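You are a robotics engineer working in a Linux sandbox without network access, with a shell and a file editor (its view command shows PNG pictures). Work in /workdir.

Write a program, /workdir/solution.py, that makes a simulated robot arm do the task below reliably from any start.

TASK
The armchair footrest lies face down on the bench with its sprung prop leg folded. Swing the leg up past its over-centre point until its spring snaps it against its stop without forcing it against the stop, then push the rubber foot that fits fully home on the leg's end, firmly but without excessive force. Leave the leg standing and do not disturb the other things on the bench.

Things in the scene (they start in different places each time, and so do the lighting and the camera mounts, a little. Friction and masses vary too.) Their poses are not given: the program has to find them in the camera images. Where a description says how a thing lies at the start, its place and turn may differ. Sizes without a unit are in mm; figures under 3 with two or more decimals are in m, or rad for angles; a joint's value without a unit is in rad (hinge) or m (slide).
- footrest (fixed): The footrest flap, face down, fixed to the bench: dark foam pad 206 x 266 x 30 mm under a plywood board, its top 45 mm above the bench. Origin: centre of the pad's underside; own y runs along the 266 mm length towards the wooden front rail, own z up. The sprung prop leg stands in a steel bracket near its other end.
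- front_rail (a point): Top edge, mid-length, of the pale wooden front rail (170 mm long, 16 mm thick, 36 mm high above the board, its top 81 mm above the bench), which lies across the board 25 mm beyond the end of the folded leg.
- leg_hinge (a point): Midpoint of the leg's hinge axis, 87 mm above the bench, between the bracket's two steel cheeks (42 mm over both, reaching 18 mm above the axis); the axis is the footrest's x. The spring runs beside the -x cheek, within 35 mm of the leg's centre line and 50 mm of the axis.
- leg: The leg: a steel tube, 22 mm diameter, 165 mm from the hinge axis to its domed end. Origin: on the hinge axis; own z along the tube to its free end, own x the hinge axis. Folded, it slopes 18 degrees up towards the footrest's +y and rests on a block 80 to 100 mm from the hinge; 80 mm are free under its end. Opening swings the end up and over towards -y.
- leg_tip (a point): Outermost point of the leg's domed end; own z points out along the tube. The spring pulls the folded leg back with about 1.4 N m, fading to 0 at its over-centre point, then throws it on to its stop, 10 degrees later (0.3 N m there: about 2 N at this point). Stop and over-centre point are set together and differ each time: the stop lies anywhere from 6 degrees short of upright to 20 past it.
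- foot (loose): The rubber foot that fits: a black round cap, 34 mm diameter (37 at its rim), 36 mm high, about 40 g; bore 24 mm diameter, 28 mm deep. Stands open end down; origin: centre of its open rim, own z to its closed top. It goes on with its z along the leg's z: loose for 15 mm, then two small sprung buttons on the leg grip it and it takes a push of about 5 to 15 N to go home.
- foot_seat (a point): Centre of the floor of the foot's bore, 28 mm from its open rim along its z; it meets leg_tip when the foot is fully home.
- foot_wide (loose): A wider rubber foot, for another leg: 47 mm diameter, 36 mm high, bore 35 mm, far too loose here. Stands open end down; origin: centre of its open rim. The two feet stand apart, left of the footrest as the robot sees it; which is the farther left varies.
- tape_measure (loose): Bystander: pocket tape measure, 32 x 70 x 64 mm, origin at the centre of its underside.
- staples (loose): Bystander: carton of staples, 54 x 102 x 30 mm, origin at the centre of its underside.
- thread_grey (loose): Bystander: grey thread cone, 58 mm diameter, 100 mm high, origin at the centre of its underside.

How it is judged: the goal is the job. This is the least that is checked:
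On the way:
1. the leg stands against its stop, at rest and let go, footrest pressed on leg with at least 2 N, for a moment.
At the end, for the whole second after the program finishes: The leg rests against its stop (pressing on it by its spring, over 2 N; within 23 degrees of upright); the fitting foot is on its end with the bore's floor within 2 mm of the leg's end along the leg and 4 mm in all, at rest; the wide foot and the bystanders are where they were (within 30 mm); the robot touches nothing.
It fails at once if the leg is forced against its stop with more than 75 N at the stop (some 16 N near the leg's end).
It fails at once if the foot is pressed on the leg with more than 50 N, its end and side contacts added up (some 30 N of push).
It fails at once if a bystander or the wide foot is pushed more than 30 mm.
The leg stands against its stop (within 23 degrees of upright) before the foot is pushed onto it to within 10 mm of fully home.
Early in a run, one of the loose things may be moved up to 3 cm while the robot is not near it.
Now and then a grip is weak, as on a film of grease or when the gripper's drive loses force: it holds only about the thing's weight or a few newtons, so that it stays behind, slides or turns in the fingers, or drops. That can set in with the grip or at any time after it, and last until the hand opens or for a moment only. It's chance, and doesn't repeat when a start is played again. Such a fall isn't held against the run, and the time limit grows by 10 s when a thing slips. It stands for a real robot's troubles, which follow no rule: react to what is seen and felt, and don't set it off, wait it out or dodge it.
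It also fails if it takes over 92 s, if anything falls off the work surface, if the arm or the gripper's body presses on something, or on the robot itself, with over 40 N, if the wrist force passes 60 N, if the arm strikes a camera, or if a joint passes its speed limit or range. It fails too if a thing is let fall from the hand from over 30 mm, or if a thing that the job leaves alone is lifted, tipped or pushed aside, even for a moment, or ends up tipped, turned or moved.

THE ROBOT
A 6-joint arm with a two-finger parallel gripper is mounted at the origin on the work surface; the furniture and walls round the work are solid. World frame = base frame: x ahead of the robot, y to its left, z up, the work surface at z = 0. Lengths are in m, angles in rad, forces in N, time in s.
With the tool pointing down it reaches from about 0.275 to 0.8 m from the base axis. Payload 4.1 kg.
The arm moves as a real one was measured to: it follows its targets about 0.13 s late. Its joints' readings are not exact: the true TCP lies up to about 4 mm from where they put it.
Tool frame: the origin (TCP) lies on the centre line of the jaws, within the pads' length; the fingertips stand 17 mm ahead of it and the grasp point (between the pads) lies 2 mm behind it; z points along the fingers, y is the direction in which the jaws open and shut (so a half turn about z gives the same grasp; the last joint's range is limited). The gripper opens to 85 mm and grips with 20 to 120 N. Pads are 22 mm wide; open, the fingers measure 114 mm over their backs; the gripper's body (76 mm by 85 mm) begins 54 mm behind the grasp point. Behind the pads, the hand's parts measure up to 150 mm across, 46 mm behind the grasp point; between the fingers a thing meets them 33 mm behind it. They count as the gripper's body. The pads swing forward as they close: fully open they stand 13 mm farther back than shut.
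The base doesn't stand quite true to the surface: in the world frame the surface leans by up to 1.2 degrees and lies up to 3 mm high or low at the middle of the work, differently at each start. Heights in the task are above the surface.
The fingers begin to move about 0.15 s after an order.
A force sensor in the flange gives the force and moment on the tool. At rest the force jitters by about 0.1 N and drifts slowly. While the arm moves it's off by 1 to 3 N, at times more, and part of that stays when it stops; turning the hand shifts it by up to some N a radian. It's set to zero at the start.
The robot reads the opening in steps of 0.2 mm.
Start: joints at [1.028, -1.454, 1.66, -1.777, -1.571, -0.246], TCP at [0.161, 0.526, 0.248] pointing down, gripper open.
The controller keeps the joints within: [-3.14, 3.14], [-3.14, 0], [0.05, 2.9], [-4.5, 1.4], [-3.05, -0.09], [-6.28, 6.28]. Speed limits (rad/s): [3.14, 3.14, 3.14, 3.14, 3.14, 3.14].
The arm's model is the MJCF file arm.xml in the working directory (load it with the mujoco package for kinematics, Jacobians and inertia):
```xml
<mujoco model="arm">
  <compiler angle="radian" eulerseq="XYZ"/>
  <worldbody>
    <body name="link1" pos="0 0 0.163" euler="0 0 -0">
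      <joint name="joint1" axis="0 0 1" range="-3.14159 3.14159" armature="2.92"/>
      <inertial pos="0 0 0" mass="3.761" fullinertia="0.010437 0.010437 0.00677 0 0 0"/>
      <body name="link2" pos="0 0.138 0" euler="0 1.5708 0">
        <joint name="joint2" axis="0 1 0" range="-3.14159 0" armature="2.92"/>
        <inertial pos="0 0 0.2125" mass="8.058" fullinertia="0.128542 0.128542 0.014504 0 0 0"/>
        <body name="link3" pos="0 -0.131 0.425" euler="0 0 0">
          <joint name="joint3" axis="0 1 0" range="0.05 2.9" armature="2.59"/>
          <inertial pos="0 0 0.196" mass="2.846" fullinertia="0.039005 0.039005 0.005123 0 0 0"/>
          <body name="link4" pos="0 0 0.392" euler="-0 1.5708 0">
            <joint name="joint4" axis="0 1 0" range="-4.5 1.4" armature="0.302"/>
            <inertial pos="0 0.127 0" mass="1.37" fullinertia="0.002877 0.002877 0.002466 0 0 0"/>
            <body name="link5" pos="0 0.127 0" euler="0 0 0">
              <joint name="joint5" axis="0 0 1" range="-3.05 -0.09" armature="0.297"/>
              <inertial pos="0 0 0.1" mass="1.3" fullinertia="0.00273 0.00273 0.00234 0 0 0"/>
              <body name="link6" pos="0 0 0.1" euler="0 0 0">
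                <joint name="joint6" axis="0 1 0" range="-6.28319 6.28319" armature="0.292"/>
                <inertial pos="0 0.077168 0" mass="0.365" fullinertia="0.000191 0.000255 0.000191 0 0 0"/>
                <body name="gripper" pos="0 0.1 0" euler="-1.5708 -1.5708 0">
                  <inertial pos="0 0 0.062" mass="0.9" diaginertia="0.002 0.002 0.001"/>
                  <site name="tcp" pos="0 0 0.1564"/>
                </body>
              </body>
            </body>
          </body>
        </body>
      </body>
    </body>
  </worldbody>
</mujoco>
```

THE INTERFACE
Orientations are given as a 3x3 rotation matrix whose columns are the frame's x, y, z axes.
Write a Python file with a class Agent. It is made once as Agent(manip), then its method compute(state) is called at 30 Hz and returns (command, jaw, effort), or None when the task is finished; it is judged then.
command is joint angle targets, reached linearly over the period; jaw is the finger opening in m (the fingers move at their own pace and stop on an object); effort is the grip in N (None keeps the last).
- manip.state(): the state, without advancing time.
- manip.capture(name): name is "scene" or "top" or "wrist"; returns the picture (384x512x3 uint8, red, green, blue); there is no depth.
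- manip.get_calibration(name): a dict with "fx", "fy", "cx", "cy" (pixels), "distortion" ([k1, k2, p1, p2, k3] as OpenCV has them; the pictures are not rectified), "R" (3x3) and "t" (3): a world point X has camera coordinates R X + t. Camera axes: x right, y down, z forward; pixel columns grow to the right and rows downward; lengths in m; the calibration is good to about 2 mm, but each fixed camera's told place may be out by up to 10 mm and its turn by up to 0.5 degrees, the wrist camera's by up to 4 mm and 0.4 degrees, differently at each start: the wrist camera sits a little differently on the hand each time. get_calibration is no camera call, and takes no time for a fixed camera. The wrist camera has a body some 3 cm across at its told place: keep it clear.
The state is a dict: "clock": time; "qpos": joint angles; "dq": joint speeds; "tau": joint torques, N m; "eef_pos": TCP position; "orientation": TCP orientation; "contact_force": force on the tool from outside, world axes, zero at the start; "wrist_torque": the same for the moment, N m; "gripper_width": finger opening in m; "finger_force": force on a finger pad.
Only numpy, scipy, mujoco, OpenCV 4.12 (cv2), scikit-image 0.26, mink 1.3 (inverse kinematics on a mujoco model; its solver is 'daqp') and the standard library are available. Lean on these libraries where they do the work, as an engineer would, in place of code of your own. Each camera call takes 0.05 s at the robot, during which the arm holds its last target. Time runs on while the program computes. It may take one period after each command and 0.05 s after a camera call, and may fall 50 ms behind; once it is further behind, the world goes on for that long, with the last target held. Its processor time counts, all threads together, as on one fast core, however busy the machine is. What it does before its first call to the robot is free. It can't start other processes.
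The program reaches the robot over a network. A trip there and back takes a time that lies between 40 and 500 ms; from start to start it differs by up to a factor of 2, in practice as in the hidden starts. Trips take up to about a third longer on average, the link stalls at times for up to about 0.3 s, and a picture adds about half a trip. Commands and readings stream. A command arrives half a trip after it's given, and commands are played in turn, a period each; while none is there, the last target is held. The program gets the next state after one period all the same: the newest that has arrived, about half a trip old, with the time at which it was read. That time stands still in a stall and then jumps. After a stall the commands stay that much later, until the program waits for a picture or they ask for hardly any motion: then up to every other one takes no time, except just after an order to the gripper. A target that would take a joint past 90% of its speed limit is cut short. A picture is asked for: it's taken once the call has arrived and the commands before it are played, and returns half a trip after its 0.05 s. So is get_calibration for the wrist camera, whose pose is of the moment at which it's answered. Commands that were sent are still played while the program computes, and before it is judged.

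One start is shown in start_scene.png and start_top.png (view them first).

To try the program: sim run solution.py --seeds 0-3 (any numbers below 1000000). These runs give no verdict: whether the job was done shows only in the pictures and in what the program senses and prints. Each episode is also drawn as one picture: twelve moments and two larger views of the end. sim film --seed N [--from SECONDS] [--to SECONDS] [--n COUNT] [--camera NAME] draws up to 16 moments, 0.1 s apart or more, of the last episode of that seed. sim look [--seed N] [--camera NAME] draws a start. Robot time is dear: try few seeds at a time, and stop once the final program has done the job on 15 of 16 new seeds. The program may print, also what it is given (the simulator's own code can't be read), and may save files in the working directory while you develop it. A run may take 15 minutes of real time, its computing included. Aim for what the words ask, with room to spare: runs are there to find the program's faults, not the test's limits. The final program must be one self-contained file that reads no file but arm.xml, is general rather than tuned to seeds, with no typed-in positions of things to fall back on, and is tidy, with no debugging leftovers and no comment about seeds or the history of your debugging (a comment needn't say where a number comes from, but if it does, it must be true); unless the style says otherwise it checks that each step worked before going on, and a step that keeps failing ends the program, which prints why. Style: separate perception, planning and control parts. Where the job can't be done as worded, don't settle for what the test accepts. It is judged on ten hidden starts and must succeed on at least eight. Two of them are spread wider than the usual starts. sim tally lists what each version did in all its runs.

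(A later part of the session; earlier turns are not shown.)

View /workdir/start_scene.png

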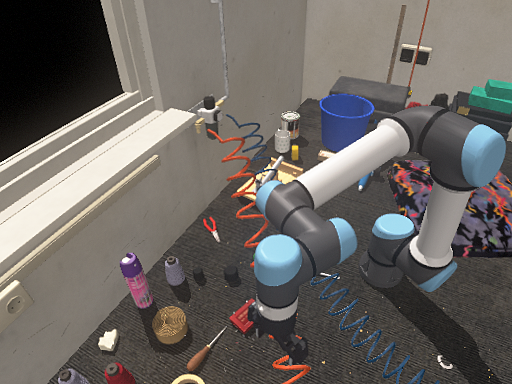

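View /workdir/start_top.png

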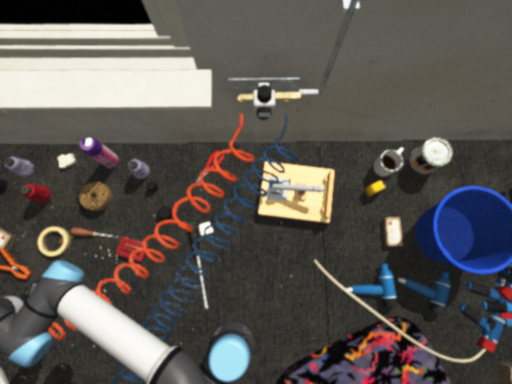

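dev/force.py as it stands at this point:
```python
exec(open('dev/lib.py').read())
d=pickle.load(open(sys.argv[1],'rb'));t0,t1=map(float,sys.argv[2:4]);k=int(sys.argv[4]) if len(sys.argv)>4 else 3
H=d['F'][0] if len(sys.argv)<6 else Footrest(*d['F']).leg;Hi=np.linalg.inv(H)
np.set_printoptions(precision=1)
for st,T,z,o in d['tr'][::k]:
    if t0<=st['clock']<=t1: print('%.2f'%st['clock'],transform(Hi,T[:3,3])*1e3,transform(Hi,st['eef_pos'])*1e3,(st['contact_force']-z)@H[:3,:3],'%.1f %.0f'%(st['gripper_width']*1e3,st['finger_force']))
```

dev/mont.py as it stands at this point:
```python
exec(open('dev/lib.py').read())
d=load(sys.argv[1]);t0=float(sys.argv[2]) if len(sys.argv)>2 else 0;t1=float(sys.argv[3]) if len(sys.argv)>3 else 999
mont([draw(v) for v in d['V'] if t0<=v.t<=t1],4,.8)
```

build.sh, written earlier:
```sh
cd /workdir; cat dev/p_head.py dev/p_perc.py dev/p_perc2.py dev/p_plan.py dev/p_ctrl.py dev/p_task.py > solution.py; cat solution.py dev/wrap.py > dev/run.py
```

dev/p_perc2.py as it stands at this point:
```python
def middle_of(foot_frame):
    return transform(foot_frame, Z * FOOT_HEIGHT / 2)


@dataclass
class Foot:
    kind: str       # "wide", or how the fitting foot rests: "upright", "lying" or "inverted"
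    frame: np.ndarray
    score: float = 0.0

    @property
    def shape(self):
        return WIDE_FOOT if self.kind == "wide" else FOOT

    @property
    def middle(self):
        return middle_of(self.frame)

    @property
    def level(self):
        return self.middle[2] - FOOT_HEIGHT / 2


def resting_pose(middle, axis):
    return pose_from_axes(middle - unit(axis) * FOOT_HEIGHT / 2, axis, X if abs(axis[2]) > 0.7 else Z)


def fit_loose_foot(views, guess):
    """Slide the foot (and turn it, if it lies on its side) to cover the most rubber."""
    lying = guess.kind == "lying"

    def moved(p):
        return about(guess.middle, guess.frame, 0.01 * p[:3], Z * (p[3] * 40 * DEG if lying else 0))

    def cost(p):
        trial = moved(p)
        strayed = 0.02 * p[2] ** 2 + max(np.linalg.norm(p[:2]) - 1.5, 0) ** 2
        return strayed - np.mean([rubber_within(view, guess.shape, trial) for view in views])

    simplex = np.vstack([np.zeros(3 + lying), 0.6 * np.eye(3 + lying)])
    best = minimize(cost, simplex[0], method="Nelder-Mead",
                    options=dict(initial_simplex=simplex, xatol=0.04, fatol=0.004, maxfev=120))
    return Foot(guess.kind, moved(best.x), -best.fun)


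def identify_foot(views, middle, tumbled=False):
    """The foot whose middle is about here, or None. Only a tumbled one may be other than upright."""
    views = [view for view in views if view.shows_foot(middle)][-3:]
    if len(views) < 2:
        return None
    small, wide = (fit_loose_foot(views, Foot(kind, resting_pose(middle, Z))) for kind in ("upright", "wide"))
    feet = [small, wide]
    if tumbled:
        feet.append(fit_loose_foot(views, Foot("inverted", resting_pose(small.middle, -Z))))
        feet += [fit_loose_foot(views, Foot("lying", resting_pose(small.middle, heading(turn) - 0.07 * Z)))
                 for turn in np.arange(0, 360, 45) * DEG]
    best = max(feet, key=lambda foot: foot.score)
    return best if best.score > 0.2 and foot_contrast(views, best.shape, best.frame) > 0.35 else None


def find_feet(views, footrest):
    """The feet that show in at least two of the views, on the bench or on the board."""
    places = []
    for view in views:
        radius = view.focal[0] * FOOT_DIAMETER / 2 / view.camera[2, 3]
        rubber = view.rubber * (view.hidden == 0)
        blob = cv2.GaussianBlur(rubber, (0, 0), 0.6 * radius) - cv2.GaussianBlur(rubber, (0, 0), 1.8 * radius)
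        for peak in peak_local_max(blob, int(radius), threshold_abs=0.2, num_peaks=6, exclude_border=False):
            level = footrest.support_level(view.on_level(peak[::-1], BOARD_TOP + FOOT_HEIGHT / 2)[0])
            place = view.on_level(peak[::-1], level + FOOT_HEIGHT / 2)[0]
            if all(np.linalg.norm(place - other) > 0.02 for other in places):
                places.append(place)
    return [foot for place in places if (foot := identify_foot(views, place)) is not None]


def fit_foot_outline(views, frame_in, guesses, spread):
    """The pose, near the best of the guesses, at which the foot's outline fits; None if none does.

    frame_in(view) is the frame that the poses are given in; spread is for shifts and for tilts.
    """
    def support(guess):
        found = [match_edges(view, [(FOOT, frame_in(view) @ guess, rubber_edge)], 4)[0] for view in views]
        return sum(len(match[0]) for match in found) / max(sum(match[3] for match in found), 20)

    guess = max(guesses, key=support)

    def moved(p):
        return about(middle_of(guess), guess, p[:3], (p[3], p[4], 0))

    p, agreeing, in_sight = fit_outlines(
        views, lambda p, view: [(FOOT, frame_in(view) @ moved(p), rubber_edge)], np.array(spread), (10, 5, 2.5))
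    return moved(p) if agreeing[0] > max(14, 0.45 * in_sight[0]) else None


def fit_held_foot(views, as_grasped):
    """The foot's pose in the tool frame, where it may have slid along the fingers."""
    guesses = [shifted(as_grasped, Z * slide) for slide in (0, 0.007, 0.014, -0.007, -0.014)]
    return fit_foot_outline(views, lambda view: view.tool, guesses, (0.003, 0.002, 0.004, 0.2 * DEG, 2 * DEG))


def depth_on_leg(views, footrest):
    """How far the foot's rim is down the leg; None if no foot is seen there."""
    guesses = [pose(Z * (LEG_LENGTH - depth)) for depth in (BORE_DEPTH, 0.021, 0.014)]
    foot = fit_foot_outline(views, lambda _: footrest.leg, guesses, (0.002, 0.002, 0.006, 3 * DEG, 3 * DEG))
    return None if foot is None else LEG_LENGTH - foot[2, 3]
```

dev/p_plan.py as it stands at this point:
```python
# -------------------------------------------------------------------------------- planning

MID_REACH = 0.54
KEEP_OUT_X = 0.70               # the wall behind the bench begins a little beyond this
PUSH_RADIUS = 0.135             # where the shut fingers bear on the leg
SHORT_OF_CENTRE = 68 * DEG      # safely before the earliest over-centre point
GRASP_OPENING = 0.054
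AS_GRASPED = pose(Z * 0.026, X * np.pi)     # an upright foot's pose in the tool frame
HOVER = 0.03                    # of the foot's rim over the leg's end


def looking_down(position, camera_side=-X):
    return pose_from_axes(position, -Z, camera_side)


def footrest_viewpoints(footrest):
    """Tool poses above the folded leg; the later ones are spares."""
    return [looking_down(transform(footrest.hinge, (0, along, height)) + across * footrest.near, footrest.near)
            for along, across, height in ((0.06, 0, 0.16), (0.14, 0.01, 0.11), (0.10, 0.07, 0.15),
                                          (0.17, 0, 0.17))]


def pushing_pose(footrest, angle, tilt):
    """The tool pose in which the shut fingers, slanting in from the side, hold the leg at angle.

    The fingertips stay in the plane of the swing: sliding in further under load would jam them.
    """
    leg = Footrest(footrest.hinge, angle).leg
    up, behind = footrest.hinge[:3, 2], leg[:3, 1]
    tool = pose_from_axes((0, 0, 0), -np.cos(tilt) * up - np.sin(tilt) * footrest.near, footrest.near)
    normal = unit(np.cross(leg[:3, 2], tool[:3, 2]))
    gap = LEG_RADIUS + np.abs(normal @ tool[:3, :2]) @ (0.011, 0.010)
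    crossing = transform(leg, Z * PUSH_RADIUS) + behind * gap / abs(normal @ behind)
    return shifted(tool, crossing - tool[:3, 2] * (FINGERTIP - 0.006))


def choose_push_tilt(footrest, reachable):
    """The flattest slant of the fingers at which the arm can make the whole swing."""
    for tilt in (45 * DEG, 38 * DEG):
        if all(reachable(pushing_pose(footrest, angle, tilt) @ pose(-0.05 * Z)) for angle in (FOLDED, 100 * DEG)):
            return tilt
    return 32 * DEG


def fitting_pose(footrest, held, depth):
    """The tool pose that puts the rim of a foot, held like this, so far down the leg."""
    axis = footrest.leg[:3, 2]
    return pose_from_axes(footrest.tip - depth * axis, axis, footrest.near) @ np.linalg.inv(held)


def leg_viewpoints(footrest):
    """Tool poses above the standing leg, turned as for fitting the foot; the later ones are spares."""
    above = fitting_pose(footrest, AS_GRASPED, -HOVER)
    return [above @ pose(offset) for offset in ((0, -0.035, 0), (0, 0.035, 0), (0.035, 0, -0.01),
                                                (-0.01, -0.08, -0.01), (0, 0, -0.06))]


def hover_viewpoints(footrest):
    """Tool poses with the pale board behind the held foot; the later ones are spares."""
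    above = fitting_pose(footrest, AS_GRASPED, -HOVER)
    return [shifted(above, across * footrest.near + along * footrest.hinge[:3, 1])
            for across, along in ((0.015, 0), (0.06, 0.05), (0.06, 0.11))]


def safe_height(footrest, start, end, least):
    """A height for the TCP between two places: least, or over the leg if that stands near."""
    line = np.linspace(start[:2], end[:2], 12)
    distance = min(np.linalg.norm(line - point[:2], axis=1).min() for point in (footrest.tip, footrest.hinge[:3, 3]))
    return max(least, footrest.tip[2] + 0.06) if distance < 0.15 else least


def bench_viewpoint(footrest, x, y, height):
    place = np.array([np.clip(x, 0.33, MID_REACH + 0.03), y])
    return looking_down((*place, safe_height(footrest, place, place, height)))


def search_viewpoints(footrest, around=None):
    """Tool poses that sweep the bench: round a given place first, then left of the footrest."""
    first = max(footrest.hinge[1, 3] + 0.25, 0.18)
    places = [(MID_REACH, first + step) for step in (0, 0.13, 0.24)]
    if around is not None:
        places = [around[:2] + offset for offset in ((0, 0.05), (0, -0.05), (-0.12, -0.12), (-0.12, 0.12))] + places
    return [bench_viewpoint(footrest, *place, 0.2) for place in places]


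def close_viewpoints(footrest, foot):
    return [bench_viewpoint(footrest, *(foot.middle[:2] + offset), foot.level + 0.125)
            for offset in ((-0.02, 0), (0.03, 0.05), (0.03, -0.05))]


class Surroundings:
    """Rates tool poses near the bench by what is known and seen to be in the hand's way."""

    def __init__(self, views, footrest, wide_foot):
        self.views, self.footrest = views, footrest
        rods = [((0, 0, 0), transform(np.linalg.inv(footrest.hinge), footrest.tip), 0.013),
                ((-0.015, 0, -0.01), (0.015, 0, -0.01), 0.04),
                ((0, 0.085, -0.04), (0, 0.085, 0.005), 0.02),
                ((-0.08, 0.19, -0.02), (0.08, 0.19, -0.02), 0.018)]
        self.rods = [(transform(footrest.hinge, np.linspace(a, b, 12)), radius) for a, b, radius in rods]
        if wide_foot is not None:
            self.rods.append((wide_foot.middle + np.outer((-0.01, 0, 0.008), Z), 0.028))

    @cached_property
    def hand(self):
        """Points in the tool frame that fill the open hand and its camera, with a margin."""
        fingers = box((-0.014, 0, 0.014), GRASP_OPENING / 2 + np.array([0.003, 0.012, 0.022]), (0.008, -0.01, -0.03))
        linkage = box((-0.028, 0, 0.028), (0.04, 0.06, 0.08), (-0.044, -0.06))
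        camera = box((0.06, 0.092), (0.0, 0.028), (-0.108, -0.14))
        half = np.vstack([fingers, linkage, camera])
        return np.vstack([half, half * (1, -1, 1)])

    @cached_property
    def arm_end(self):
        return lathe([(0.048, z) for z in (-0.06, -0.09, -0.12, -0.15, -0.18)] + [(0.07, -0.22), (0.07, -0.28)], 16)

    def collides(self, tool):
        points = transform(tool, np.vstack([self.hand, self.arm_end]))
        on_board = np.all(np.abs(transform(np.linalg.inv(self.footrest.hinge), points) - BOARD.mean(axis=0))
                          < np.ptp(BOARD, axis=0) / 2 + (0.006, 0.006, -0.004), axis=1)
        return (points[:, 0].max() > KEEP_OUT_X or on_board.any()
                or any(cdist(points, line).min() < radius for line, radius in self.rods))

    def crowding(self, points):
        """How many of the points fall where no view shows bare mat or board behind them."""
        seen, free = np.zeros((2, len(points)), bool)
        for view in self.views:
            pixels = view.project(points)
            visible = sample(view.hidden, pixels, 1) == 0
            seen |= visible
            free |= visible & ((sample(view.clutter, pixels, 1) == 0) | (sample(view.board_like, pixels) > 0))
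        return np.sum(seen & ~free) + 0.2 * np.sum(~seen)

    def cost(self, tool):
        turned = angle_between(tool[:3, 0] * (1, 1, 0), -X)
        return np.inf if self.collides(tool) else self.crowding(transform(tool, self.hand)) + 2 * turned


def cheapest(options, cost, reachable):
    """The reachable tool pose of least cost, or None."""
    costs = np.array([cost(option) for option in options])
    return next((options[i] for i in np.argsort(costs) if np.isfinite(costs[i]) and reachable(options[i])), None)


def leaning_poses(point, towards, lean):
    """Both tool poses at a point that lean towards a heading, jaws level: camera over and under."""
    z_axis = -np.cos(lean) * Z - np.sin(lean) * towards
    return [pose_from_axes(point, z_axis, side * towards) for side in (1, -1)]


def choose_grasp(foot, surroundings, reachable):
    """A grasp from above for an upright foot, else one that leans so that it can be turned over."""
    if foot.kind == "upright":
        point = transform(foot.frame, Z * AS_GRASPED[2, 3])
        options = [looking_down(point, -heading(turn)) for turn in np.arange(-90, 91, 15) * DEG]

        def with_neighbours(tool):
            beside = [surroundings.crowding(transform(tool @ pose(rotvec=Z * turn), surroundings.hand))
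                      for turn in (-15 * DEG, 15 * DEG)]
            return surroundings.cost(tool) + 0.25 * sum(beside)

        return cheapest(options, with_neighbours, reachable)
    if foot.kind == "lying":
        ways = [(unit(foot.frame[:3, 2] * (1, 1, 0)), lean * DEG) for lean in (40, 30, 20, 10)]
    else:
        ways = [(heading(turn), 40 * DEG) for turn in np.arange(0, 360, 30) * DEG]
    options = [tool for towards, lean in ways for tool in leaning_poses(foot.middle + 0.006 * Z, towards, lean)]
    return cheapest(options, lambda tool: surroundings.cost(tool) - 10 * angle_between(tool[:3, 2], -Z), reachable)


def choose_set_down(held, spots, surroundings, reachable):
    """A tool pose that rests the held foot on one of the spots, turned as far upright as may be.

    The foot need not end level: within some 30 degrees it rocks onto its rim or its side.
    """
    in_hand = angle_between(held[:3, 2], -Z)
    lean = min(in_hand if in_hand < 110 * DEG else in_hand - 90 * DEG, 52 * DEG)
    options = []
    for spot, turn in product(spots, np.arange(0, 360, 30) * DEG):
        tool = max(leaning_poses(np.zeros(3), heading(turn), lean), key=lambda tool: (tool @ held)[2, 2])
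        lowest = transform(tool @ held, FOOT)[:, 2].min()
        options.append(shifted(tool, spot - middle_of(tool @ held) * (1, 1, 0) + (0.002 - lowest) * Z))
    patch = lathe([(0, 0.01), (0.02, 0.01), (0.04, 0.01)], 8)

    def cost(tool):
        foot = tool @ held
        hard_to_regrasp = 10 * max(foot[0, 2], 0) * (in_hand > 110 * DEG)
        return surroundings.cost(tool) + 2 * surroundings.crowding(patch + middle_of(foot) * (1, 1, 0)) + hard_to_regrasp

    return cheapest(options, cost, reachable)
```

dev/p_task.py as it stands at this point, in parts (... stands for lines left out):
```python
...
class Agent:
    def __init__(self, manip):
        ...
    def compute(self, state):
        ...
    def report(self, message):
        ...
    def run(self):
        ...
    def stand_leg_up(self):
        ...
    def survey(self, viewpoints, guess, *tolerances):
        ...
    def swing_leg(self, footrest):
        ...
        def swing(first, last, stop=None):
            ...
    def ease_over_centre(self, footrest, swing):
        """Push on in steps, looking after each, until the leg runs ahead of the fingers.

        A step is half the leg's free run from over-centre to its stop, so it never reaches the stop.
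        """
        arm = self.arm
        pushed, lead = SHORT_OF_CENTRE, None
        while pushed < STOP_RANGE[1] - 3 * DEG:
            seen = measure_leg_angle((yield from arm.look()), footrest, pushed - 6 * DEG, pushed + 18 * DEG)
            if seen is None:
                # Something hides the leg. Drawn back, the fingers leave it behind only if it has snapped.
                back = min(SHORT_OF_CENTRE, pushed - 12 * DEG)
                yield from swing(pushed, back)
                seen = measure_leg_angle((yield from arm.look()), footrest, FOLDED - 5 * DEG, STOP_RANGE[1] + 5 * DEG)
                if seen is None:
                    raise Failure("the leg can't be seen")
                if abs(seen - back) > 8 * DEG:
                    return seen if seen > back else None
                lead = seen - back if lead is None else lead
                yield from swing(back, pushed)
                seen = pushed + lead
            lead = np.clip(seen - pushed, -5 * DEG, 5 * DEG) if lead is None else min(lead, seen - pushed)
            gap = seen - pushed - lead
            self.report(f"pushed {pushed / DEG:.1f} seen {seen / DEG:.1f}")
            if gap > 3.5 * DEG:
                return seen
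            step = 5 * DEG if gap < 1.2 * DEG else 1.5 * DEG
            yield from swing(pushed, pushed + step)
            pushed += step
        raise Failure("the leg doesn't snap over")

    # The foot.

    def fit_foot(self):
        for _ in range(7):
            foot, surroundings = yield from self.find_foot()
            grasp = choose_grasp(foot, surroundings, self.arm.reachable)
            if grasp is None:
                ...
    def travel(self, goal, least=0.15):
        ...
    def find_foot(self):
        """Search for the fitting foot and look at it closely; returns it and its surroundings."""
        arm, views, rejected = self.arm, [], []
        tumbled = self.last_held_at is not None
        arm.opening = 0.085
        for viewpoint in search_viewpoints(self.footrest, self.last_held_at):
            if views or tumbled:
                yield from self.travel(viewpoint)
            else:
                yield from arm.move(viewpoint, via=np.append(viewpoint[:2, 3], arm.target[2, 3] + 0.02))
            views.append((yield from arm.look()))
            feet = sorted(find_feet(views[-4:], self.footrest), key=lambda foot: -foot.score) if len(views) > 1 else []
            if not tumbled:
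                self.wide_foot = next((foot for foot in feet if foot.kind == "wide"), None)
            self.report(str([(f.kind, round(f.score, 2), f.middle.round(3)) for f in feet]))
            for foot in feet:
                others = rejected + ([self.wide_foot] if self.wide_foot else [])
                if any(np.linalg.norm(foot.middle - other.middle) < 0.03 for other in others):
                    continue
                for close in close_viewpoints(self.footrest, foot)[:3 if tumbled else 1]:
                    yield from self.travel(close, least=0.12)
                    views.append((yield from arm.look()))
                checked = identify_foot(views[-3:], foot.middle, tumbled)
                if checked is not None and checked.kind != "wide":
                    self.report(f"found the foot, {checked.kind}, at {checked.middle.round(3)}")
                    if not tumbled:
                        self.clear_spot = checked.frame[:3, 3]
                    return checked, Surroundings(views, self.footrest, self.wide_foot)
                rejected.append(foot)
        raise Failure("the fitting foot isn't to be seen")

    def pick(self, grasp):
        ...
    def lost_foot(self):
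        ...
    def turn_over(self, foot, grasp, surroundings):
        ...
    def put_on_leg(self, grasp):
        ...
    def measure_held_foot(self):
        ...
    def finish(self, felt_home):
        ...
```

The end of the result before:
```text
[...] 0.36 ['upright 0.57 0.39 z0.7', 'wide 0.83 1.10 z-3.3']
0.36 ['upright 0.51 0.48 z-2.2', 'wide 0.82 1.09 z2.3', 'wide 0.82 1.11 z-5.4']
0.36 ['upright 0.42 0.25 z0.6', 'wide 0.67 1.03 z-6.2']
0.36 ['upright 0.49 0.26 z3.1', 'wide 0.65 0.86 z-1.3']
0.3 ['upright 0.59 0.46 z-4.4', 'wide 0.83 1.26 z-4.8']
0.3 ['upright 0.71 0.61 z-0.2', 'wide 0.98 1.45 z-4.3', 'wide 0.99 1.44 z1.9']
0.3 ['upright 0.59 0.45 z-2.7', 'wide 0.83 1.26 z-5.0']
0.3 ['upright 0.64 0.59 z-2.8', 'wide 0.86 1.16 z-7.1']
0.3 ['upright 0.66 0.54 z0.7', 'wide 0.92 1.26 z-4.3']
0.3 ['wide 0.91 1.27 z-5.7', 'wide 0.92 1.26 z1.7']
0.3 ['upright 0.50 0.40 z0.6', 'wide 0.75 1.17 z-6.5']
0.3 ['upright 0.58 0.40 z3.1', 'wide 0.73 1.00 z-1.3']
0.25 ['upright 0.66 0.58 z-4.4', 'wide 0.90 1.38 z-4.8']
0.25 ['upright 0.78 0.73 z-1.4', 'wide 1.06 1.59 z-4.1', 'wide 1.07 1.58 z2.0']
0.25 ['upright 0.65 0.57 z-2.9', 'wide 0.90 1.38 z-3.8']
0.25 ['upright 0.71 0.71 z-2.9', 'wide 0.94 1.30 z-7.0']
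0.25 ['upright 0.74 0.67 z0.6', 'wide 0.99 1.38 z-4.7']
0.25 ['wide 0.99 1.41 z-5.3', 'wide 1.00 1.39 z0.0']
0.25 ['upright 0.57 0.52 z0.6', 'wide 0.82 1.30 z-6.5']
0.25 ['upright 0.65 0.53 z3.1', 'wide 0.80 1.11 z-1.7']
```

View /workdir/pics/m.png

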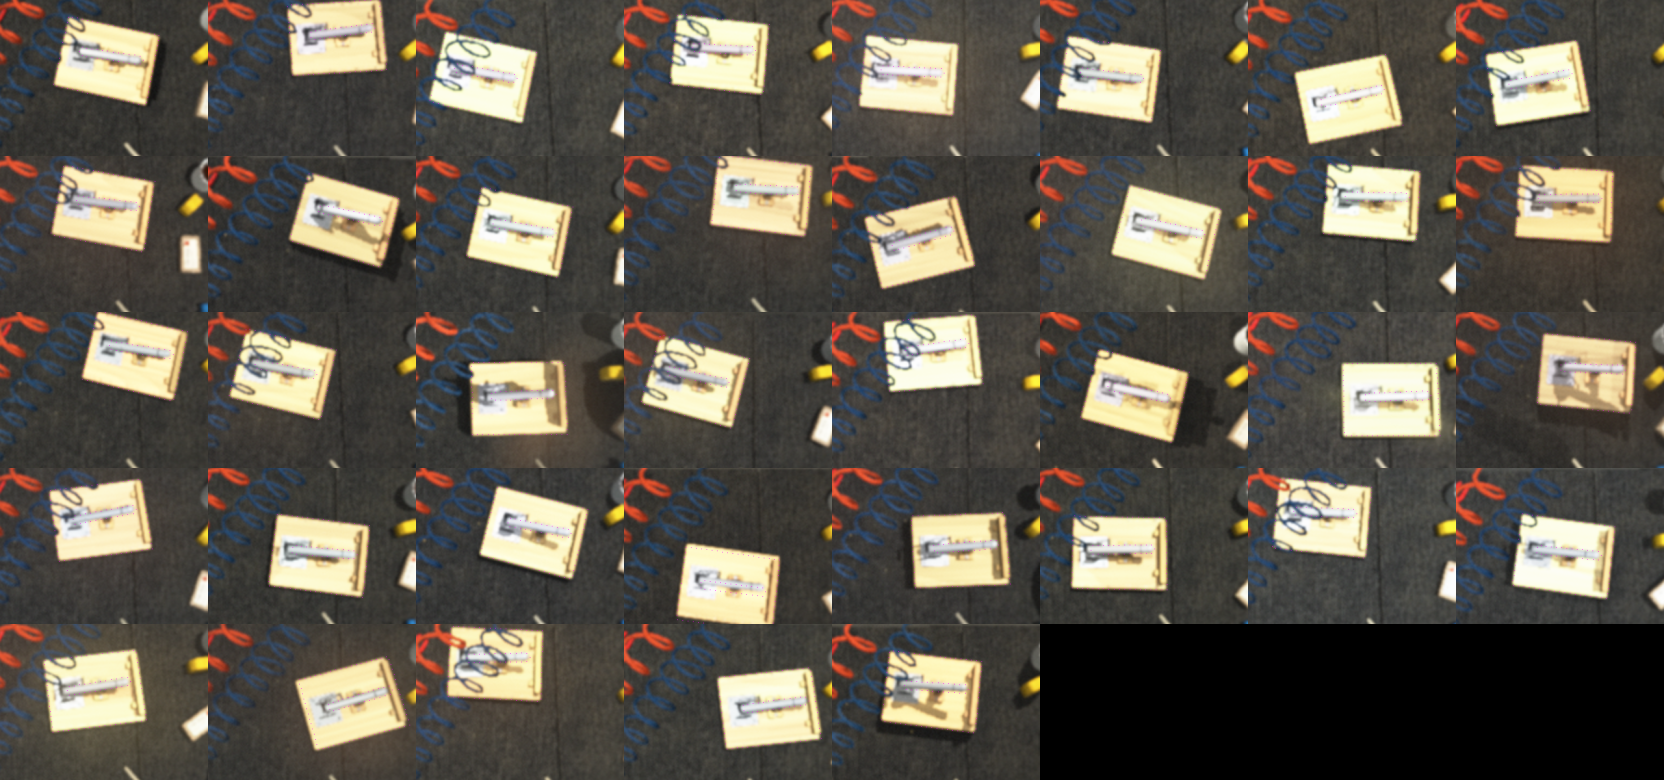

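```bash
cd /workdir; python3 - <<'E'
exec(open('dev/ed.py').read())
sub('dev/p_perc2.py',("""    feet = [small, wide]
    if tumbled:
""","""    feet = [wide] if wide.score > 1.15 * small.score and not tumbled else [small]
    if tumbled:
"""),("> 0.02 for other in places","> 0.028 for other in places"))
sub('dev/p_plan.py',("AS_GRASPED = pose(Z * 0.026, X * np.pi)     # an upright foot's pose in the tool frame\n","GRASP_HEIGHT = 0.030            # over the foot's rim as fitted on the bench, which reads a little low\nAS_GRASPED = pose(Z * 0.024, X * np.pi)     # an upright foot's usual pose in the tool frame\n"),
("Z * AS_GRASPED[2, 3])","Z * GRASP_HEIGHT)"),("foot.middle + 0.006 * Z","foot.middle + 0.009 * Z"))
cut('dev/p_task.py',"        pushed, lead = SHORT_OF_CENTRE, None","    # The foot.",'''        pushed, leads = SHORT_OF_CENTRE, []
        while pushed < STOP_RANGE[1] - 3 * DEG:
            seen = measure_leg_angle((yield from arm.look()), footrest, pushed - 6 * DEG, pushed + 18 * DEG)
            if seen is None:
                # Something hides the leg. Drawn back, the fingers leave it behind only if it has snapped.
                back = min(SHORT_OF_CENTRE, pushed - 12 * DEG)
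                yield from swing(pushed, back)
                seen = measure_leg_angle((yield from arm.look()), footrest, FOLDED - 5 * DEG, STOP_RANGE[1] + 5 * DEG)
                if seen is None:
                    raise Failure("the leg can't be seen")
                if abs(seen - back) > 8 * DEG:
                    return seen if seen > back else None
                yield from swing(back, pushed)
                seen = pushed + (leads[-1] if leads else seen - back)
            leads.append(seen - pushed)
            gain = leads[-1] - leads[-2] if len(leads) > 1 else 0.0
            self.report(f"pushed {pushed / DEG:.1f} seen {seen / DEG:.1f}")
            at_stop = seen > STOP_RANGE[0] - 4 * DEG
            if at_stop and (abs(gain) > 2.5 * DEG or leads[-1] > min(*leads, 4 * DEG) + 4 * DEG):
                return seen
            step = 5 * DEG if gain < 0.9 * DEG else 2 * DEG
            yield from swing(pushed, pushed + step)
            pushed += step
        raise Failure("the leg doesn't snap over")

''')
cut('dev/p_task.py',"                for close in close_viewpoints","                if checked is not None",'''                wanted = 3 if tumbled else 1
                for close in close_viewpoints(self.footrest, foot):
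                    yield from self.travel(close, least=0.12)
                    views.append((yield from arm.look()))
                    wanted -= views[-1].shows_foot(foot.middle)
                    if not wanted:
                        break
                checked = identify_foot(views, foot.middle, tumbled)
''')
sub('dev/p_task.py',("find_feet(views[-4:], self.footrest)","find_feet(views[-3:], self.footrest)"))
sub('dev/p_plan.py',("((-0.02, 0), (0.03, 0.05), (0.03, -0.05))","((-0.01, 0), (0.04, 0.05), (0.04, -0.05), (0.07, 0))"))
E
sh dev/build.sh; sim run dev/run.py --seeds 4-5 | tee out.txt;  sim run dev/run.py --seeds 29,36 | tee -a out.txt
```

```text
seed 4: ran (39.37 s, 0.5 s of it while the program computed)
  peaks (forces smoothed over 0.04 s; joint_speed as a share of its limit): {'wrist_N': 16.85, 'joint_speed': 0.71}
  printed:
      9.8 s  pushed 68.0 seen 67.6
     10.6 s  pushed 73.0 seen 73.0
     11.5 s  pushed 78.0 seen 78.4
     12.3 s  pushed 83.0 seen 83.8
     13.2 s  pushed 88.0 seen 89.2
     14.0 s  pushed 93.0 seen 99.0
     17.0 s  the leg stands at 99.2 degrees
     18.7 s  []
     19.8 s  [('wide', np.float64(1.24), array([0.446, 0.413, 0.007])), ('wide', np.float64(1.09), array([0.447, 0.404, 0.02 ])), ('upright', np.float64(0.46), array([0.51 , 0.333, 0.012]))]
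     20.9 s  found the foot, upright, at [0.511 0.333 0.01 ]
     26.6 s  held [0.00207954 0.00041438 0.02412864] [-1.88964222e-03  5.63340914e-04 -9.99998056e-01]
     34.5 s  depth 0.028726689920559663
     37.7 s  seen depth 0.027179439896321628
     37.7 s  done: the leg stands and the foot is home
    data/r_17992200914_2361.pkl
seed 5: ran (39.11 s, 0.24 s of it while the program computed)
  peaks (forces smoothed over 0.04 s; joint_speed as a share of its limit): {'wrist_N': 15.46, 'joint_speed': 0.71}
  printed:
      9.6 s  pushed 68.0 seen 67.6
     10.4 s  pushed 73.0 seen 73.4
     11.2 s  pushed 78.0 seen 84.8
     14.2 s  the leg stands at 85.5 degrees
     16.3 s  []
     17.4 s  [('wide', np.float64(1.1), array([0.486, 0.393, 0.013])), ('upright', np.float64(0.51), array([0.43 , 0.214, 0.016]))]
     19.6 s  found the foot, upright, at [0.43  0.213 0.013]
     25.5 s  held [-0.00012366  0.00131471  0.02421715] [ 8.46056023e-03 -3.71475633e-04 -9.99964140e-01]
     34.5 s  depth 0.03024072516153299
     37.5 s  seen depth 0.02791066135510728
     37.5 s  done: the leg stands and the foot is home
    data/r_17992200835_2362.pkl
seed 4 drawn, picture: /workdir/pics/film_17_4.png
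seed 5 drawn, picture: /workdir/pics/film_17_5.png
2 run
seed 29: ran (37.98 s, 0.42 s of it while the program computed)
  peaks (forces smoothed over 0.04 s; joint_speed as a share of its limit): {'wrist_N': 16.54, 'joint_speed': 0.72}
  printed:
      9.7 s  pushed 68.0 seen 69.2
     10.4 s  pushed 73.0 seen 74.6
     11.2 s  pushed 78.0 seen 86.8
     14.1 s  the leg stands at 86.9 degrees
     16.2 s  []
     17.3 s  [('wide', np.float64(0.72), array([0.474, 0.342, 0.006])), ('upright', np.float64(0.4), array([0.397, 0.261, 0.011]))]
     19.6 s  found the foot, upright, at [0.397 0.261 0.007]
     25.6 s  held [0.00048079 0.00074602 0.02389123] [-5.33456973e-03  3.92747003e-04 -9.99985694e-01]
     33.4 s  depth 0.028534984276715584
     36.4 s  seen depth 0.026270667244903068
     36.4 s  done: the leg stands and the foot is home
    data/r_17992202285_2397.pkl
seed 36: ran (42.34 s, 0.65 s of it while the program computed)
  peaks (forces smoothed over 0.04 s; joint_speed as a share of its limit): {'wrist_N': 18.12, 'joint_speed': 0.71}
  printed:
      9.8 s  pushed 68.0 seen 68.4
     10.6 s  pushed 73.0 seen 73.8
     13.3 s  pushed 78.0 seen 78.8
     14.1 s  pushed 83.0 seen 84.6
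     15.0 s  pushed 88.0 seen 90.0
     15.8 s  pushed 93.0 seen 101.4
     18.9 s  the leg stands at 101.5 degrees
     20.5 s  []
     21.6 s  [('wide', np.float64(1.09), array([0.457, 0.197, 0.01 ])), ('upright', np.float64(0.6), array([0.434, 0.403, 0.012]))]
     23.1 s  found the foot, upright, at [0.435 0.402 0.012]
     29.2 s  held [-0.001739    0.00199804  0.02545879] [ 1.51859141e-02 -2.15312230e-04 -9.99884664e-01]
     37.6 s  depth 0.02999040779463535
     40.7 s  seen depth 0.029560997942560757
     40.7 s  done: the leg stands and the foot is home
    data/r_17992202417_2398.pkl
seed 29 drawn, picture: /workdir/pics/film_19_29.png
seed 36 drawn, picture: /workdir/pics/film_19_36.png
2 run
```

```bash
cd /workdir; python3 dev/force.py data/r_17992202417_2398.pkl 30 38.5 7 leg; python3 dev/force.py data/r_17992200835_2362.pkl 26.5 35.5 7 leg; python3 dev/mont.py data/r_17992202417_2398.pkl
```

View /workdir/pics/m.png

```text
30.18 [  1.4   2.  190.5] [  1.4   2.  190.5] [ 0.2  0.1 -0.2] 33.3 40
30.41 [  1.4   2.  189.3] [  1.4   2.  190.4] [0.  0.1 0.3] 33.3 40
30.63 [  1.4   2.  187.9] [  1.4   2.  189.4] [-0.6 -0.2 -0.3] 33.3 40
30.88 [  1.4   2.  186.5] [  1.4   2.  188. ] [-0.  -0.4  0.1] 33.3 40
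31.10 [  1.4   2.  185.1] [  1.4   2.  186.6] [-0.2 -0.7 -0.7] 33.3 40
31.34 [  1.4   2.  183.7] [  1.4   2.  185.1] [-0.2 -0.5 -0.1] 33.3 40
31.57 [  1.4   2.  182.3] [  1.4   2.  183.8] [ 0.8 -0.6 -0.4] 33.3 40
31.81 [  1.4   2.  180.9] [  1.4   2.  182.3] [ 0.2 -0.5 -0.5] 33.3 40
32.04 [  1.4   2.  179.5] [  1.4   2.  180.9] [-0.   0.2 -1. ] 33.3 40
32.27 [  1.4   2.  178.1] [  1.4   2.  179.6] [-0.1 -0.3  0.1] 33.3 40
32.50 [  1.4   2.  176.7] [  1.4   2.  178.2] [0.8 0.1 0.2] 33.3 40
32.74 [  1.4   2.  175.3] [  1.3   2.  176.8] [-0.2 -0.3  0. ] 33.3 40
32.98 [  1.4   2.  173.9] [  1.2   2.  175.6] [-1.1  0.1  0.9] 33.3 40
33.20 [  1.3   2.  172.5] [  1.1   2.1 174.5] [-2.6 -0.5  2.4] 33.3 40
33.44 [  1.3   2.  171.2] [  1.1   2.1 173. ] [-0.8 -0.5  3.4] 33.3 40
33.67 [  1.3   2.  169.8] [  1.1   2.1 171.7] [-1.5 -0.4  2.9] 33.3 40
33.91 [  1.3   2.  168.5] [  1.1   2.1 170.3] [-2.2 -0.9  2. ] 33.3 40
34.13 [  1.3   2.  167.2] [  1.1   2.1 168.9] [-1.3  0.   3.4] 33.3 40
34.37 [  1.2   2.  166.5] [  1.1   2.  167.6] [-1.4  0.3  1. ] 33.3 40
34.61 [  1.2   2.  165.9] [  1.1   2.1 167. ] [-1.   0.2  4.8] 33.3 40
34.84 [  1.2   2.  165.2] [  1.1   2.1 166.3] [-0.8 -0.5  4.5] 33.3 40
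35.08 [  1.2   2.  164.5] [  1.1   2.  165.6] [-0.4 -0.   2.5] 33.3 40
35.30 [  1.2   2.  163.8] [  1.1   2.  164.8] [-0.8 -0.3  2.4] 33.3 40
35.54 [  1.2   2.  163.1] [  1.1   2.  164.1] [-0.9  0.7  2.3] 33.3 40
35.77 [  1.2   2.  162.4] [  1.1   2.  163.5] [-0.9  0.3  2.6] 33.3 40
36.01 [  1.2   2.  161.8] [  1.    2.1 163. ] [-0.6  0.7  1.6] 33.3 40
36.24 [  1.2   2.  161.1] [  1.    2.  162.3] [-0.3 -0.8  4.8] 33.3 40
36.48 [  1.2   2.  160.5] [  1.1   2.  161.6] [-0.5 -0.3  4.9] 33.3 40
36.71 [  1.2   2.  159.9] [  1.1   2.1 161. ] [-0.1 -0.6  6.1] 33.3 40
36.93 [  1.2   2.  159.4] [  1.    2.1 160.8] [ 1.1 -0.5 10. ] 33.3 41
37.17 [  1.3   2.  159.2] [  1.    2.1 160.7] [ 2.1 -0.8 13.1] 33.3 41
37.41 [  1.3   2.  159.1] [  0.9   2.1 160.6] [ 1.6 -0.8 13.5] 33.3 41
37.64 [  1.3   2.  159.1] [  0.9   2.1 160.5] [ 2.  -0.8 14.3] 33.3 41
37.88 [  1.3   2.  159.1] [  0.9   2.1 160.5] [ 1.8 -0.9 14.2] 33.3 41
38.11 [  1.3   2.  159.1] [  1.3   1.9 159.1] [ 0.1 -0.4 -0.4] 54.0 0
38.34 [  1.2   1.8 165.1] [  1.3   2.  159.1] [ 0.  -0.2 -0.5] 54.0 0
26.68 [ -0.1   1.3 188. ] [ -0.1   1.3 189.2] [ 0.4 -0.2  0.4] 33.6 40
26.92 [ -0.1   1.3 186.6] [ -0.1   1.3 188.1] [ 0.7 -0.7  0.2] 33.6 40
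27.15 [ -0.1   1.3 185.2] [ -0.1   1.3 186.7] [-0.4 -0.1  0.1] 33.6 40
27.38 [ -0.1   1.3 183.8] [ -0.1   1.3 185.3] [ 0.7  0.4 -0. ] 33.6 40
27.62 [ -0.1   1.3 182.4] [ -0.1   1.3 183.9] [0.7 0.9 0.1] 33.6 40
27.85 [ -0.1   1.3 181. ] [ -0.1   1.3 182.5] [ 0.7  0.9 -0.3] 33.6 40
28.08 [ -0.1   1.3 179.6] [ -0.1   1.3 181.1] [1.  0.4 0.1] 33.6 40
28.32 [ -0.1   1.3 178.2] [ -0.1   1.3 179.8] [-0.3  0.7 -0.1] 33.6 40
28.55 [ -0.1   1.3 176.8] [ -0.2   1.4 178.5] [-0.5  0.7  1.9] 33.6 40
28.78 [ -0.1   1.3 175.4] [ -0.3   1.4 177.2] [-0.8  0.8  2.1] 33.6 40
29.02 [ -0.1   1.3 174. ] [ -0.3   1.4 175.8] [-1.6  0.8  1.8] 33.6 40
29.25 [ -0.1   1.3 172.7] [ -0.4   1.4 174.5] [-1.9  0.4  3.2] 33.6 40
29.48 [ -0.1   1.3 171.4] [ -0.5   1.4 173.4] [-1.9  0.4  6.2] 33.6 40
29.72 [ -0.2   1.3 170.3] [ -0.6   1.3 171.9] [-3.6  0.3  2.1] 33.6 40
29.95 [ -0.3   1.4 169.2] [ -0.7   1.3 170.8] [-3.8  0.4  2.4] 33.6 40
30.18 [ -0.4   1.4 168.2] [ -0.7   1.3 169.6] [-4.4 -0.1  2.4] 33.6 40
30.42 [ -0.5   1.3 167.2] [ -0.8   1.3 168.6] [-4.3 -0.4  2.2] 33.6 40
30.65 [ -0.6   1.3 166.3] [ -0.9   1.3 167.6] [-4.  -0.6  2.9] 33.6 40
30.88 [ -0.7   1.3 165.7] [ -1.    1.3 166.7] [-3.5 -0.4  2.4] 33.6 40
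31.12 [ -0.8   1.3 165.1] [ -1.    1.3 166.1] [-3.  -0.1  1. ] 33.6 40
31.35 [ -0.8   1.3 164.5] [ -1.1   1.2 165.5] [-2.1 -0.1  4. ] 33.6 40
31.58 [ -0.9   1.3 163.9] [ -1.1   1.2 164.8] [-2.4  0.4  1.9] 33.6 40
31.82 [ -0.9   1.3 163.2] [ -1.2   1.3 164.4] [-2.   0.3  1.8] 33.6 40
32.05 [ -0.9   1.3 162.6] [ -1.2   1.3 163.7] [-1.9  0.2  4. ] 33.6 40
32.28 [ -1.    1.3 162. ] [ -1.2   1.3 163. ] [-2.4  0.   2.8] 33.6 40
32.52 [ -1.    1.3 161.3] [ -1.3   1.3 162.4] [-1.9  0.3  2.7] 33.6 40
32.75 [ -1.    1.3 160.7] [ -1.3   1.3 161.8] [-1.4  0.2  4.1] 33.6 40
32.98 [ -1.    1.3 160. ] [ -1.3   1.3 161. ] [-2.1  0.   3.2] 33.6 40
33.22 [ -1.1   1.3 159.4] [ -1.3   1.3 160.3] [-3.   0.3  1.9] 33.6 40
33.45 [ -1.1   1.3 158.8] [ -1.4   1.3 159.9] [-1.6 -0.1  4.3] 33.6 40
33.68 [ -1.1   1.3 158.2] [ -1.4   1.3 159.4] [-0.4  0.3  6. ] 33.6 40
33.92 [ -1.1   1.3 157.8] [ -1.5   1.4 159.2] [ 0.7 -0.1 10.8] 33.6 41
34.15 [ -1.1   1.3 157.6] [ -1.5   1.4 159. ] [ 1.6 -0.5 14.1] 33.6 41
34.38 [ -1.1   1.3 157.6] [ -1.5   1.4 159. ] [ 1.9 -0.5 15.4] 33.6 41
34.62 [ -1.1   1.3 157.6] [ -1.5   1.4 159. ] [ 2.  -0.6 15.3] 33.6 41
34.85 [ -1.1   1.3 157.6] [ -1.1   1.3 157.6] [0.1 0.3 0.7] 53.6 0
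35.08 [ -1.1   1.3 159. ] [ -1.1   1.3 157.6] [0.4 0.4 0.6] 54.0 0
35.32 [ -0.7   0.8 183.2] [ -1.    1.3 159.4] [ 0.5 -0.   0. ] 54.0 0
```

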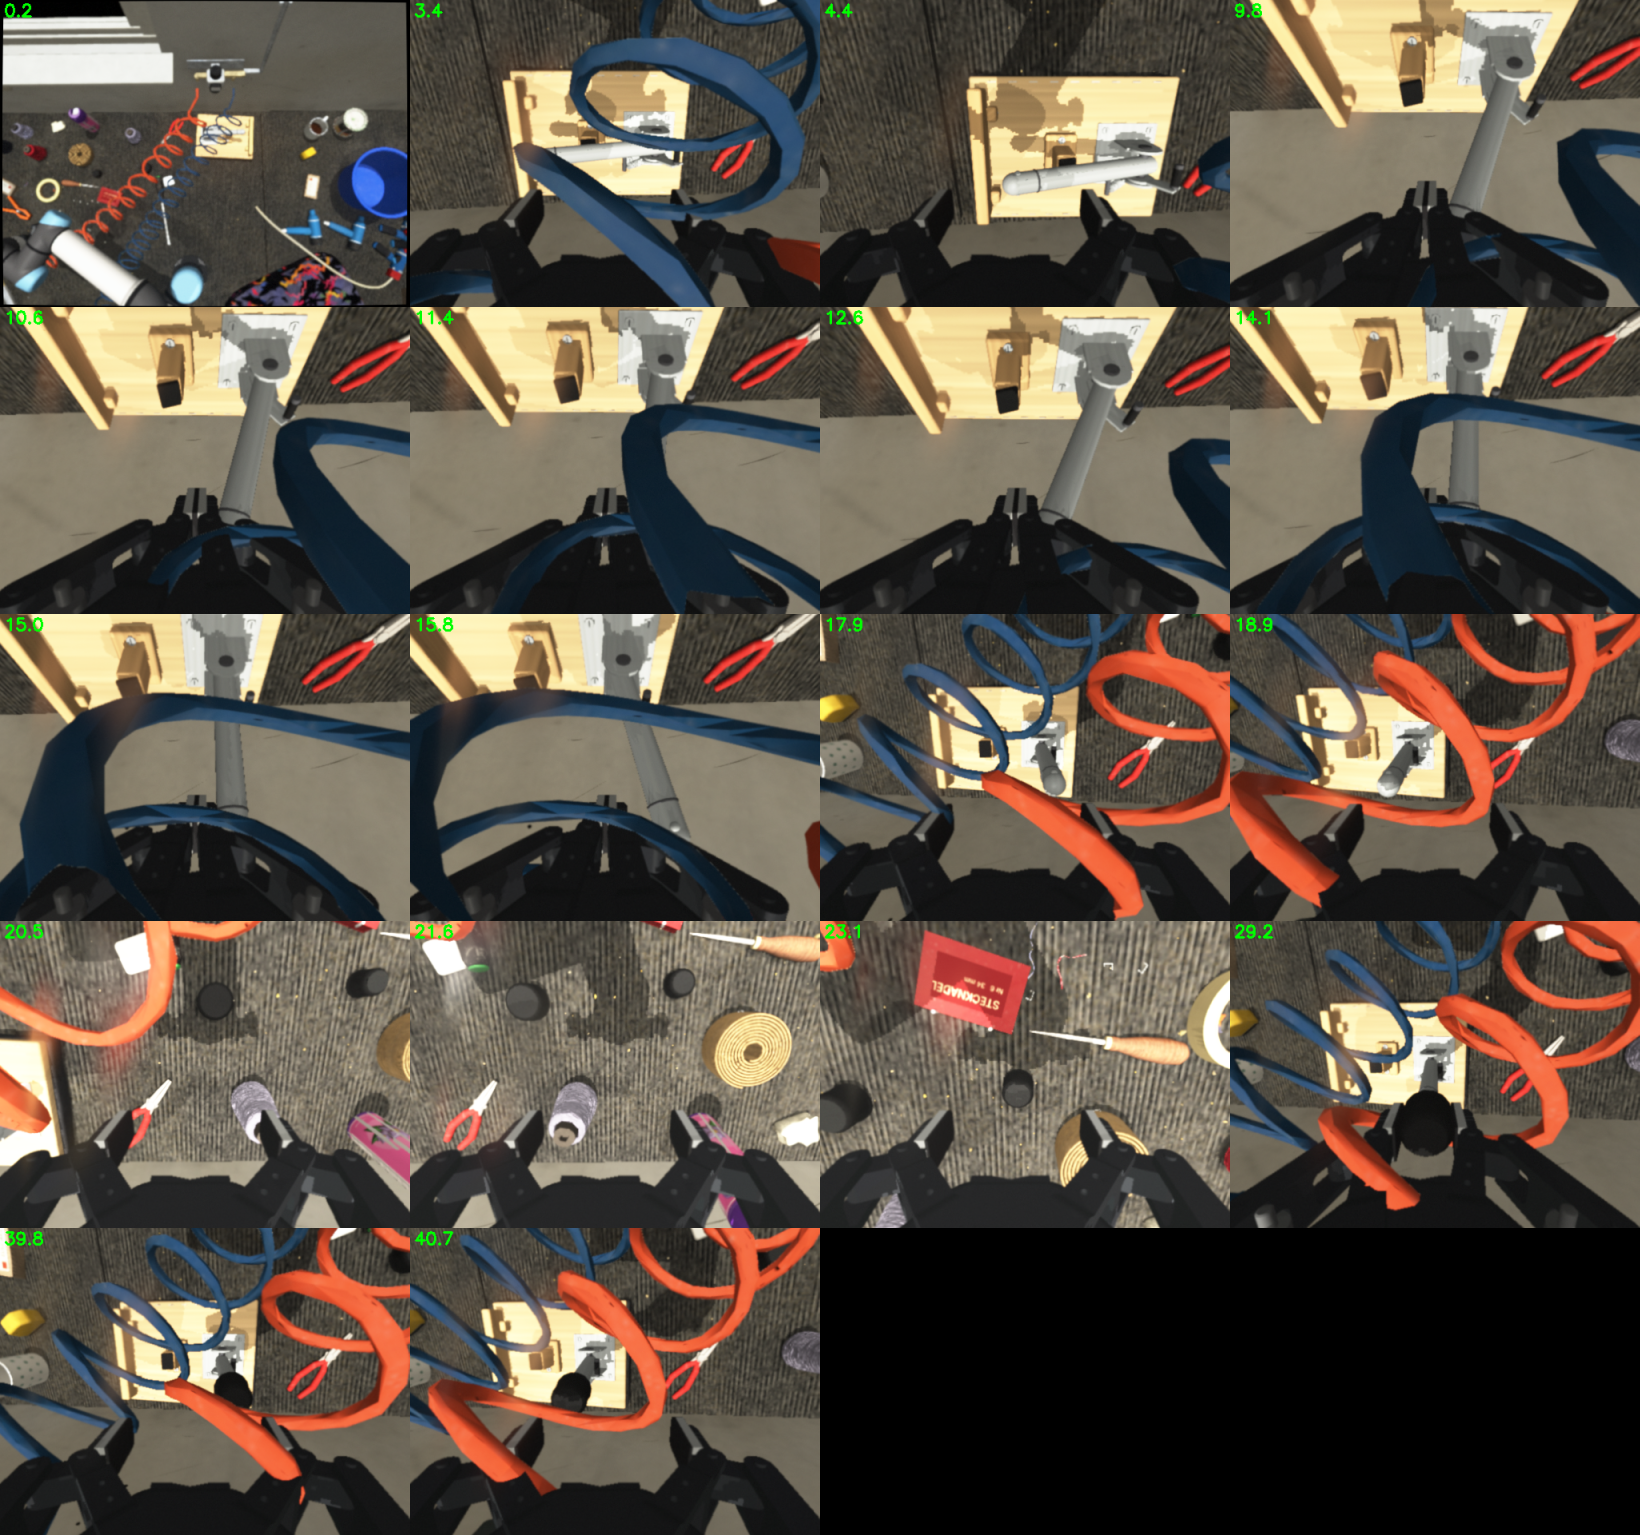

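```bash
cd /workdir; python3 - <<'E'
exec(open('dev/ed.py').read())
cut('dev/p_task.py',"                back = min(SHORT_OF_CENTRE","                if abs(seen - back)",'''                back = pushed
                for further in min(SHORT_OF_CENTRE, pushed - 12 * DEG) - np.array([0, 12, 24]) * DEG:
                    yield from swing(back, further)
                    back, view = further, (yield from arm.look())
                    if (seen := measure_leg_angle(view, footrest, FOLDED - 5 * DEG, STOP_RANGE[1] + 5 * DEG)):
                        break
                else:
                    raise Failure("the leg can't be seen")
''')
E
cat > dev/inject.py <<'E'

_A2=Agent
class Agent(_A2):
    def __init__(s,m):
        super().__init__(m); s.fired=None
        if MODE=='half':
            orig=s.arm.press
            def press(tool_at,depth):
                if s.fired: return (yield from orig(tool_at,depth))
                s.fired=1
                yield from s.arm.move(tool_at(ARG),0.005); yield from s.arm.wait(.4); return None
            s.arm.press=press
    def compute(s,st):
        r=super().compute(st)
        if MODE=='drop' and r is not None:
            if s.fired is None and s.last_held_at is not None and s.arm.holds_foot and st['eef_pos'][2]>ARG: s.fired=st['clock']; print('inject',st['clock'],st['eef_pos'])
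            if s.fired is not None and st['clock']<s.fired+.3: r=(r[0],0.04,r[2])
        return r
E
cat > dev/inj.sh <<'E'
cd /workdir; sh dev/build.sh; (cat dev/run.py; echo "MODE='$1';ARG=$2"; cat dev/inject.py) > dev/run_inj.py; sim run dev/run_inj.py --seeds $3 | grep -v 'pushed\|drawn' | tee out.txt
E
sh dev/inj.sh half 0.016 8; sh dev/inj.sh drop 0.17 9-11
```

```text
seed 8: ran (89.4 s, 1.89 s of it while the program computed)
  peaks (forces smoothed over 0.04 s; joint_speed as a share of its limit): {'wrist_N': 59.76, 'joint_speed': 0.72}
  printed:
     18.6 s  the leg stands at 107.0 degrees
     20.5 s  []
     21.7 s  [('wide', np.float64(1.04), array([0.431, 0.305, 0.01 ])), ('upright', np.float64(0.42), array([0.53 , 0.309, 0.014]))]
     22.9 s  found the foot, upright, at [0.53  0.309 0.01 ]
     25.9 s  the foot stayed behind
     28.3 s  []
     29.4 s  [('wide', np.float64(0.93), array([0.432, 0.302, 0.01 ])), ('upright', np.float64(0.43), array([0.533, 0.308, 0.014]))]
     32.7 s  found the foot, lying, at [0.53  0.308 0.005]
     44.6 s  []
     45.7 s  [('wide', np.float64(0.93), array([0.431, 0.302, 0.009])), ('upright', np.float64(0.41), array([0.537, 0.315, 0.016]))]
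     49.0 s  found the foot, lying, at [0.539 0.315 0.008]
     60.7 s  []
     61.8 s  [('wide', np.float64(0.95), array([0.431, 0.302, 0.011])), ('upright', np.float64(0.47), array([0.544, 0.319, 0.014]))]
     65.0 s  found the foot, lying, at [0.545 0.32  0.005]
     76.4 s  []
     77.5 s  [('wide', np.float64(0.89), array([0.432, 0.303, 0.01 ]))]
     78.8 s  [('wide', np.float64(0.85), array([0.432, 0.303, 0.014]))]
     80.2 s  [('wide', np.float64(0.94), array([0.432, 0.303, 0.015]))]
     81.8 s  [('wide', np.float64(0.97), array([0.433, 0.303, 0.014]))]
     83.0 s  [('wide', np.float64(1.03), array([0.432, 0.303, 0.014])), ('upright', np.float64(0.24), array([0.531, 0.285, 0.019]))]
     87.8 s  [('wide', np.float64(1.0), array([0.431, 0.302, 0.012])), ('upright', np.float64(0.4), array([0.53 , 0.284, 0.019]))]
     87.8 s  giving up: the fitting foot isn't to be seen
    data/r_17992205680_2497.pkl
1 run
seed 9: ran (35.88 s, 1.68 s of it while the program computed)
  peaks (forces smoothed over 0.04 s; joint_speed as a share of its limit): {'wrist_N': 18.65, 'joint_speed': 0.72}
  printed:
     16.0 s  the leg stands at 102.3 degrees
     17.6 s  []
     18.6 s  [('wide', np.float64(0.96), array([0.518, 0.206, 0.009])), ('upright', np.float64(0.52), array([0.448, 0.395, 0.009]))]
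     20.0 s  found the foot, upright, at [0.449 0.393 0.01 ]
    inject 24.5583 [0.44776357 0.37045662 0.17269679]
     25.2 s  the foot fell from the hand
     26.4 s  []
     27.4 s  [('wide', np.float64(0.91), array([0.523, 0.207, 0.007]))]
     28.8 s  [('wide', np.float64(0.91), array([0.523, 0.207, 0.007]))]
     30.4 s  []
     31.9 s  []
     33.2 s  [('wide', np.float64(0.96), array([0.519, 0.206, 0.01 ])), ('wide', np.float64(0.7), array([0.512, 0.212, 0.022]))]
     34.3 s  [('wide', np.float64(1.09), array([0.519, 0.205, 0.012]))]
     34.3 s  giving up: the fitting foot isn't to be seen
    data/r_17992207118_2543.pkl
seed 10: stopped at 36.32 s: the force at the wrist passed 60 N (36.32 s, 0.66 s of it while the program computed)
  peaks (forces smoothed over 0.04 s; joint_speed as a share of its limit): {'wrist_N': 60.44, 'joint_speed': 0.71}
  printed:
     15.3 s  the leg stands at 97.3 degrees
     17.2 s  []
     18.2 s  [('wide', np.float64(1.23), array([0.529, 0.392, 0.013])), ('upright', np.float64(0.62), array([0.474, 0.148, 0.015]))]
     19.6 s  found the foot, upright, at [0.474 0.15  0.014]
    inject 23.7583 [0.47847862 0.13386073 0.17556202]
     24.4 s  the foot fell from the hand
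     26.0 s  []
     27.6 s  []
     29.2 s  [('upright', np.float64(0.4), array([ 0.408, -0.199,  0.016]))]
     33.1 s  found the foot, lying, at [ 0.411 -0.195  0.006]
seed 11: stopped at 72.35 s: the force at the wrist passed 60 N (72.35 s, 1.92 s of it while the program computed)
  peaks (forces smoothed over 0.04 s; joint_speed as a share of its limit): {'wrist_N': 62.56, 'joint_speed': 0.71}
  printed:
     14.1 s  the leg stands at 87.9 degrees
     16.4 s  []
     17.5 s  [('wide', np.float64(1.07), array([0.455, 0.317, 0.006])), ('upright', np.float64(0.49), array([0.483, 0.174, 0.011]))]
     18.7 s  found the foot, upright, at [0.483 0.173 0.006]
    inject 22.8333 [0.48723625 0.14759849 0.1754811 ]
     23.5 s  the foot fell from the hand
     25.2 s  []
     26.2 s  []
     27.4 s  []
     28.8 s  []
     30.1 s  [('wide', np.float64(0.88), array([0.452, 0.313, 0.014])), ('upright', np.float64(0.44), array([ 0.514, -0.078,  0.011]))]
     35.9 s  found the foot, lying, at [ 0.514 -0.081  0.002]
     47.9 s  []
     48.9 s  [('wide', np.float64(1.13), array([0.455, 0.318, 0.005])), ('upright', np.float64(0.33), array([0.492, 0.166, 0.015]))]
     52.8 s  found the foot, lying, at [0.491 0.167 0.008]
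     64.7 s  []
     65.7 s  [('wide', np.float64(1.02), array([0.455, 0.318, 0.005])), ('upright', np.float64(0.45), array([0.495, 0.165, 0.012]))]
     68.8 s  found the foot, lying, at [ 0.493  0.164 -0.001]
3 run
```

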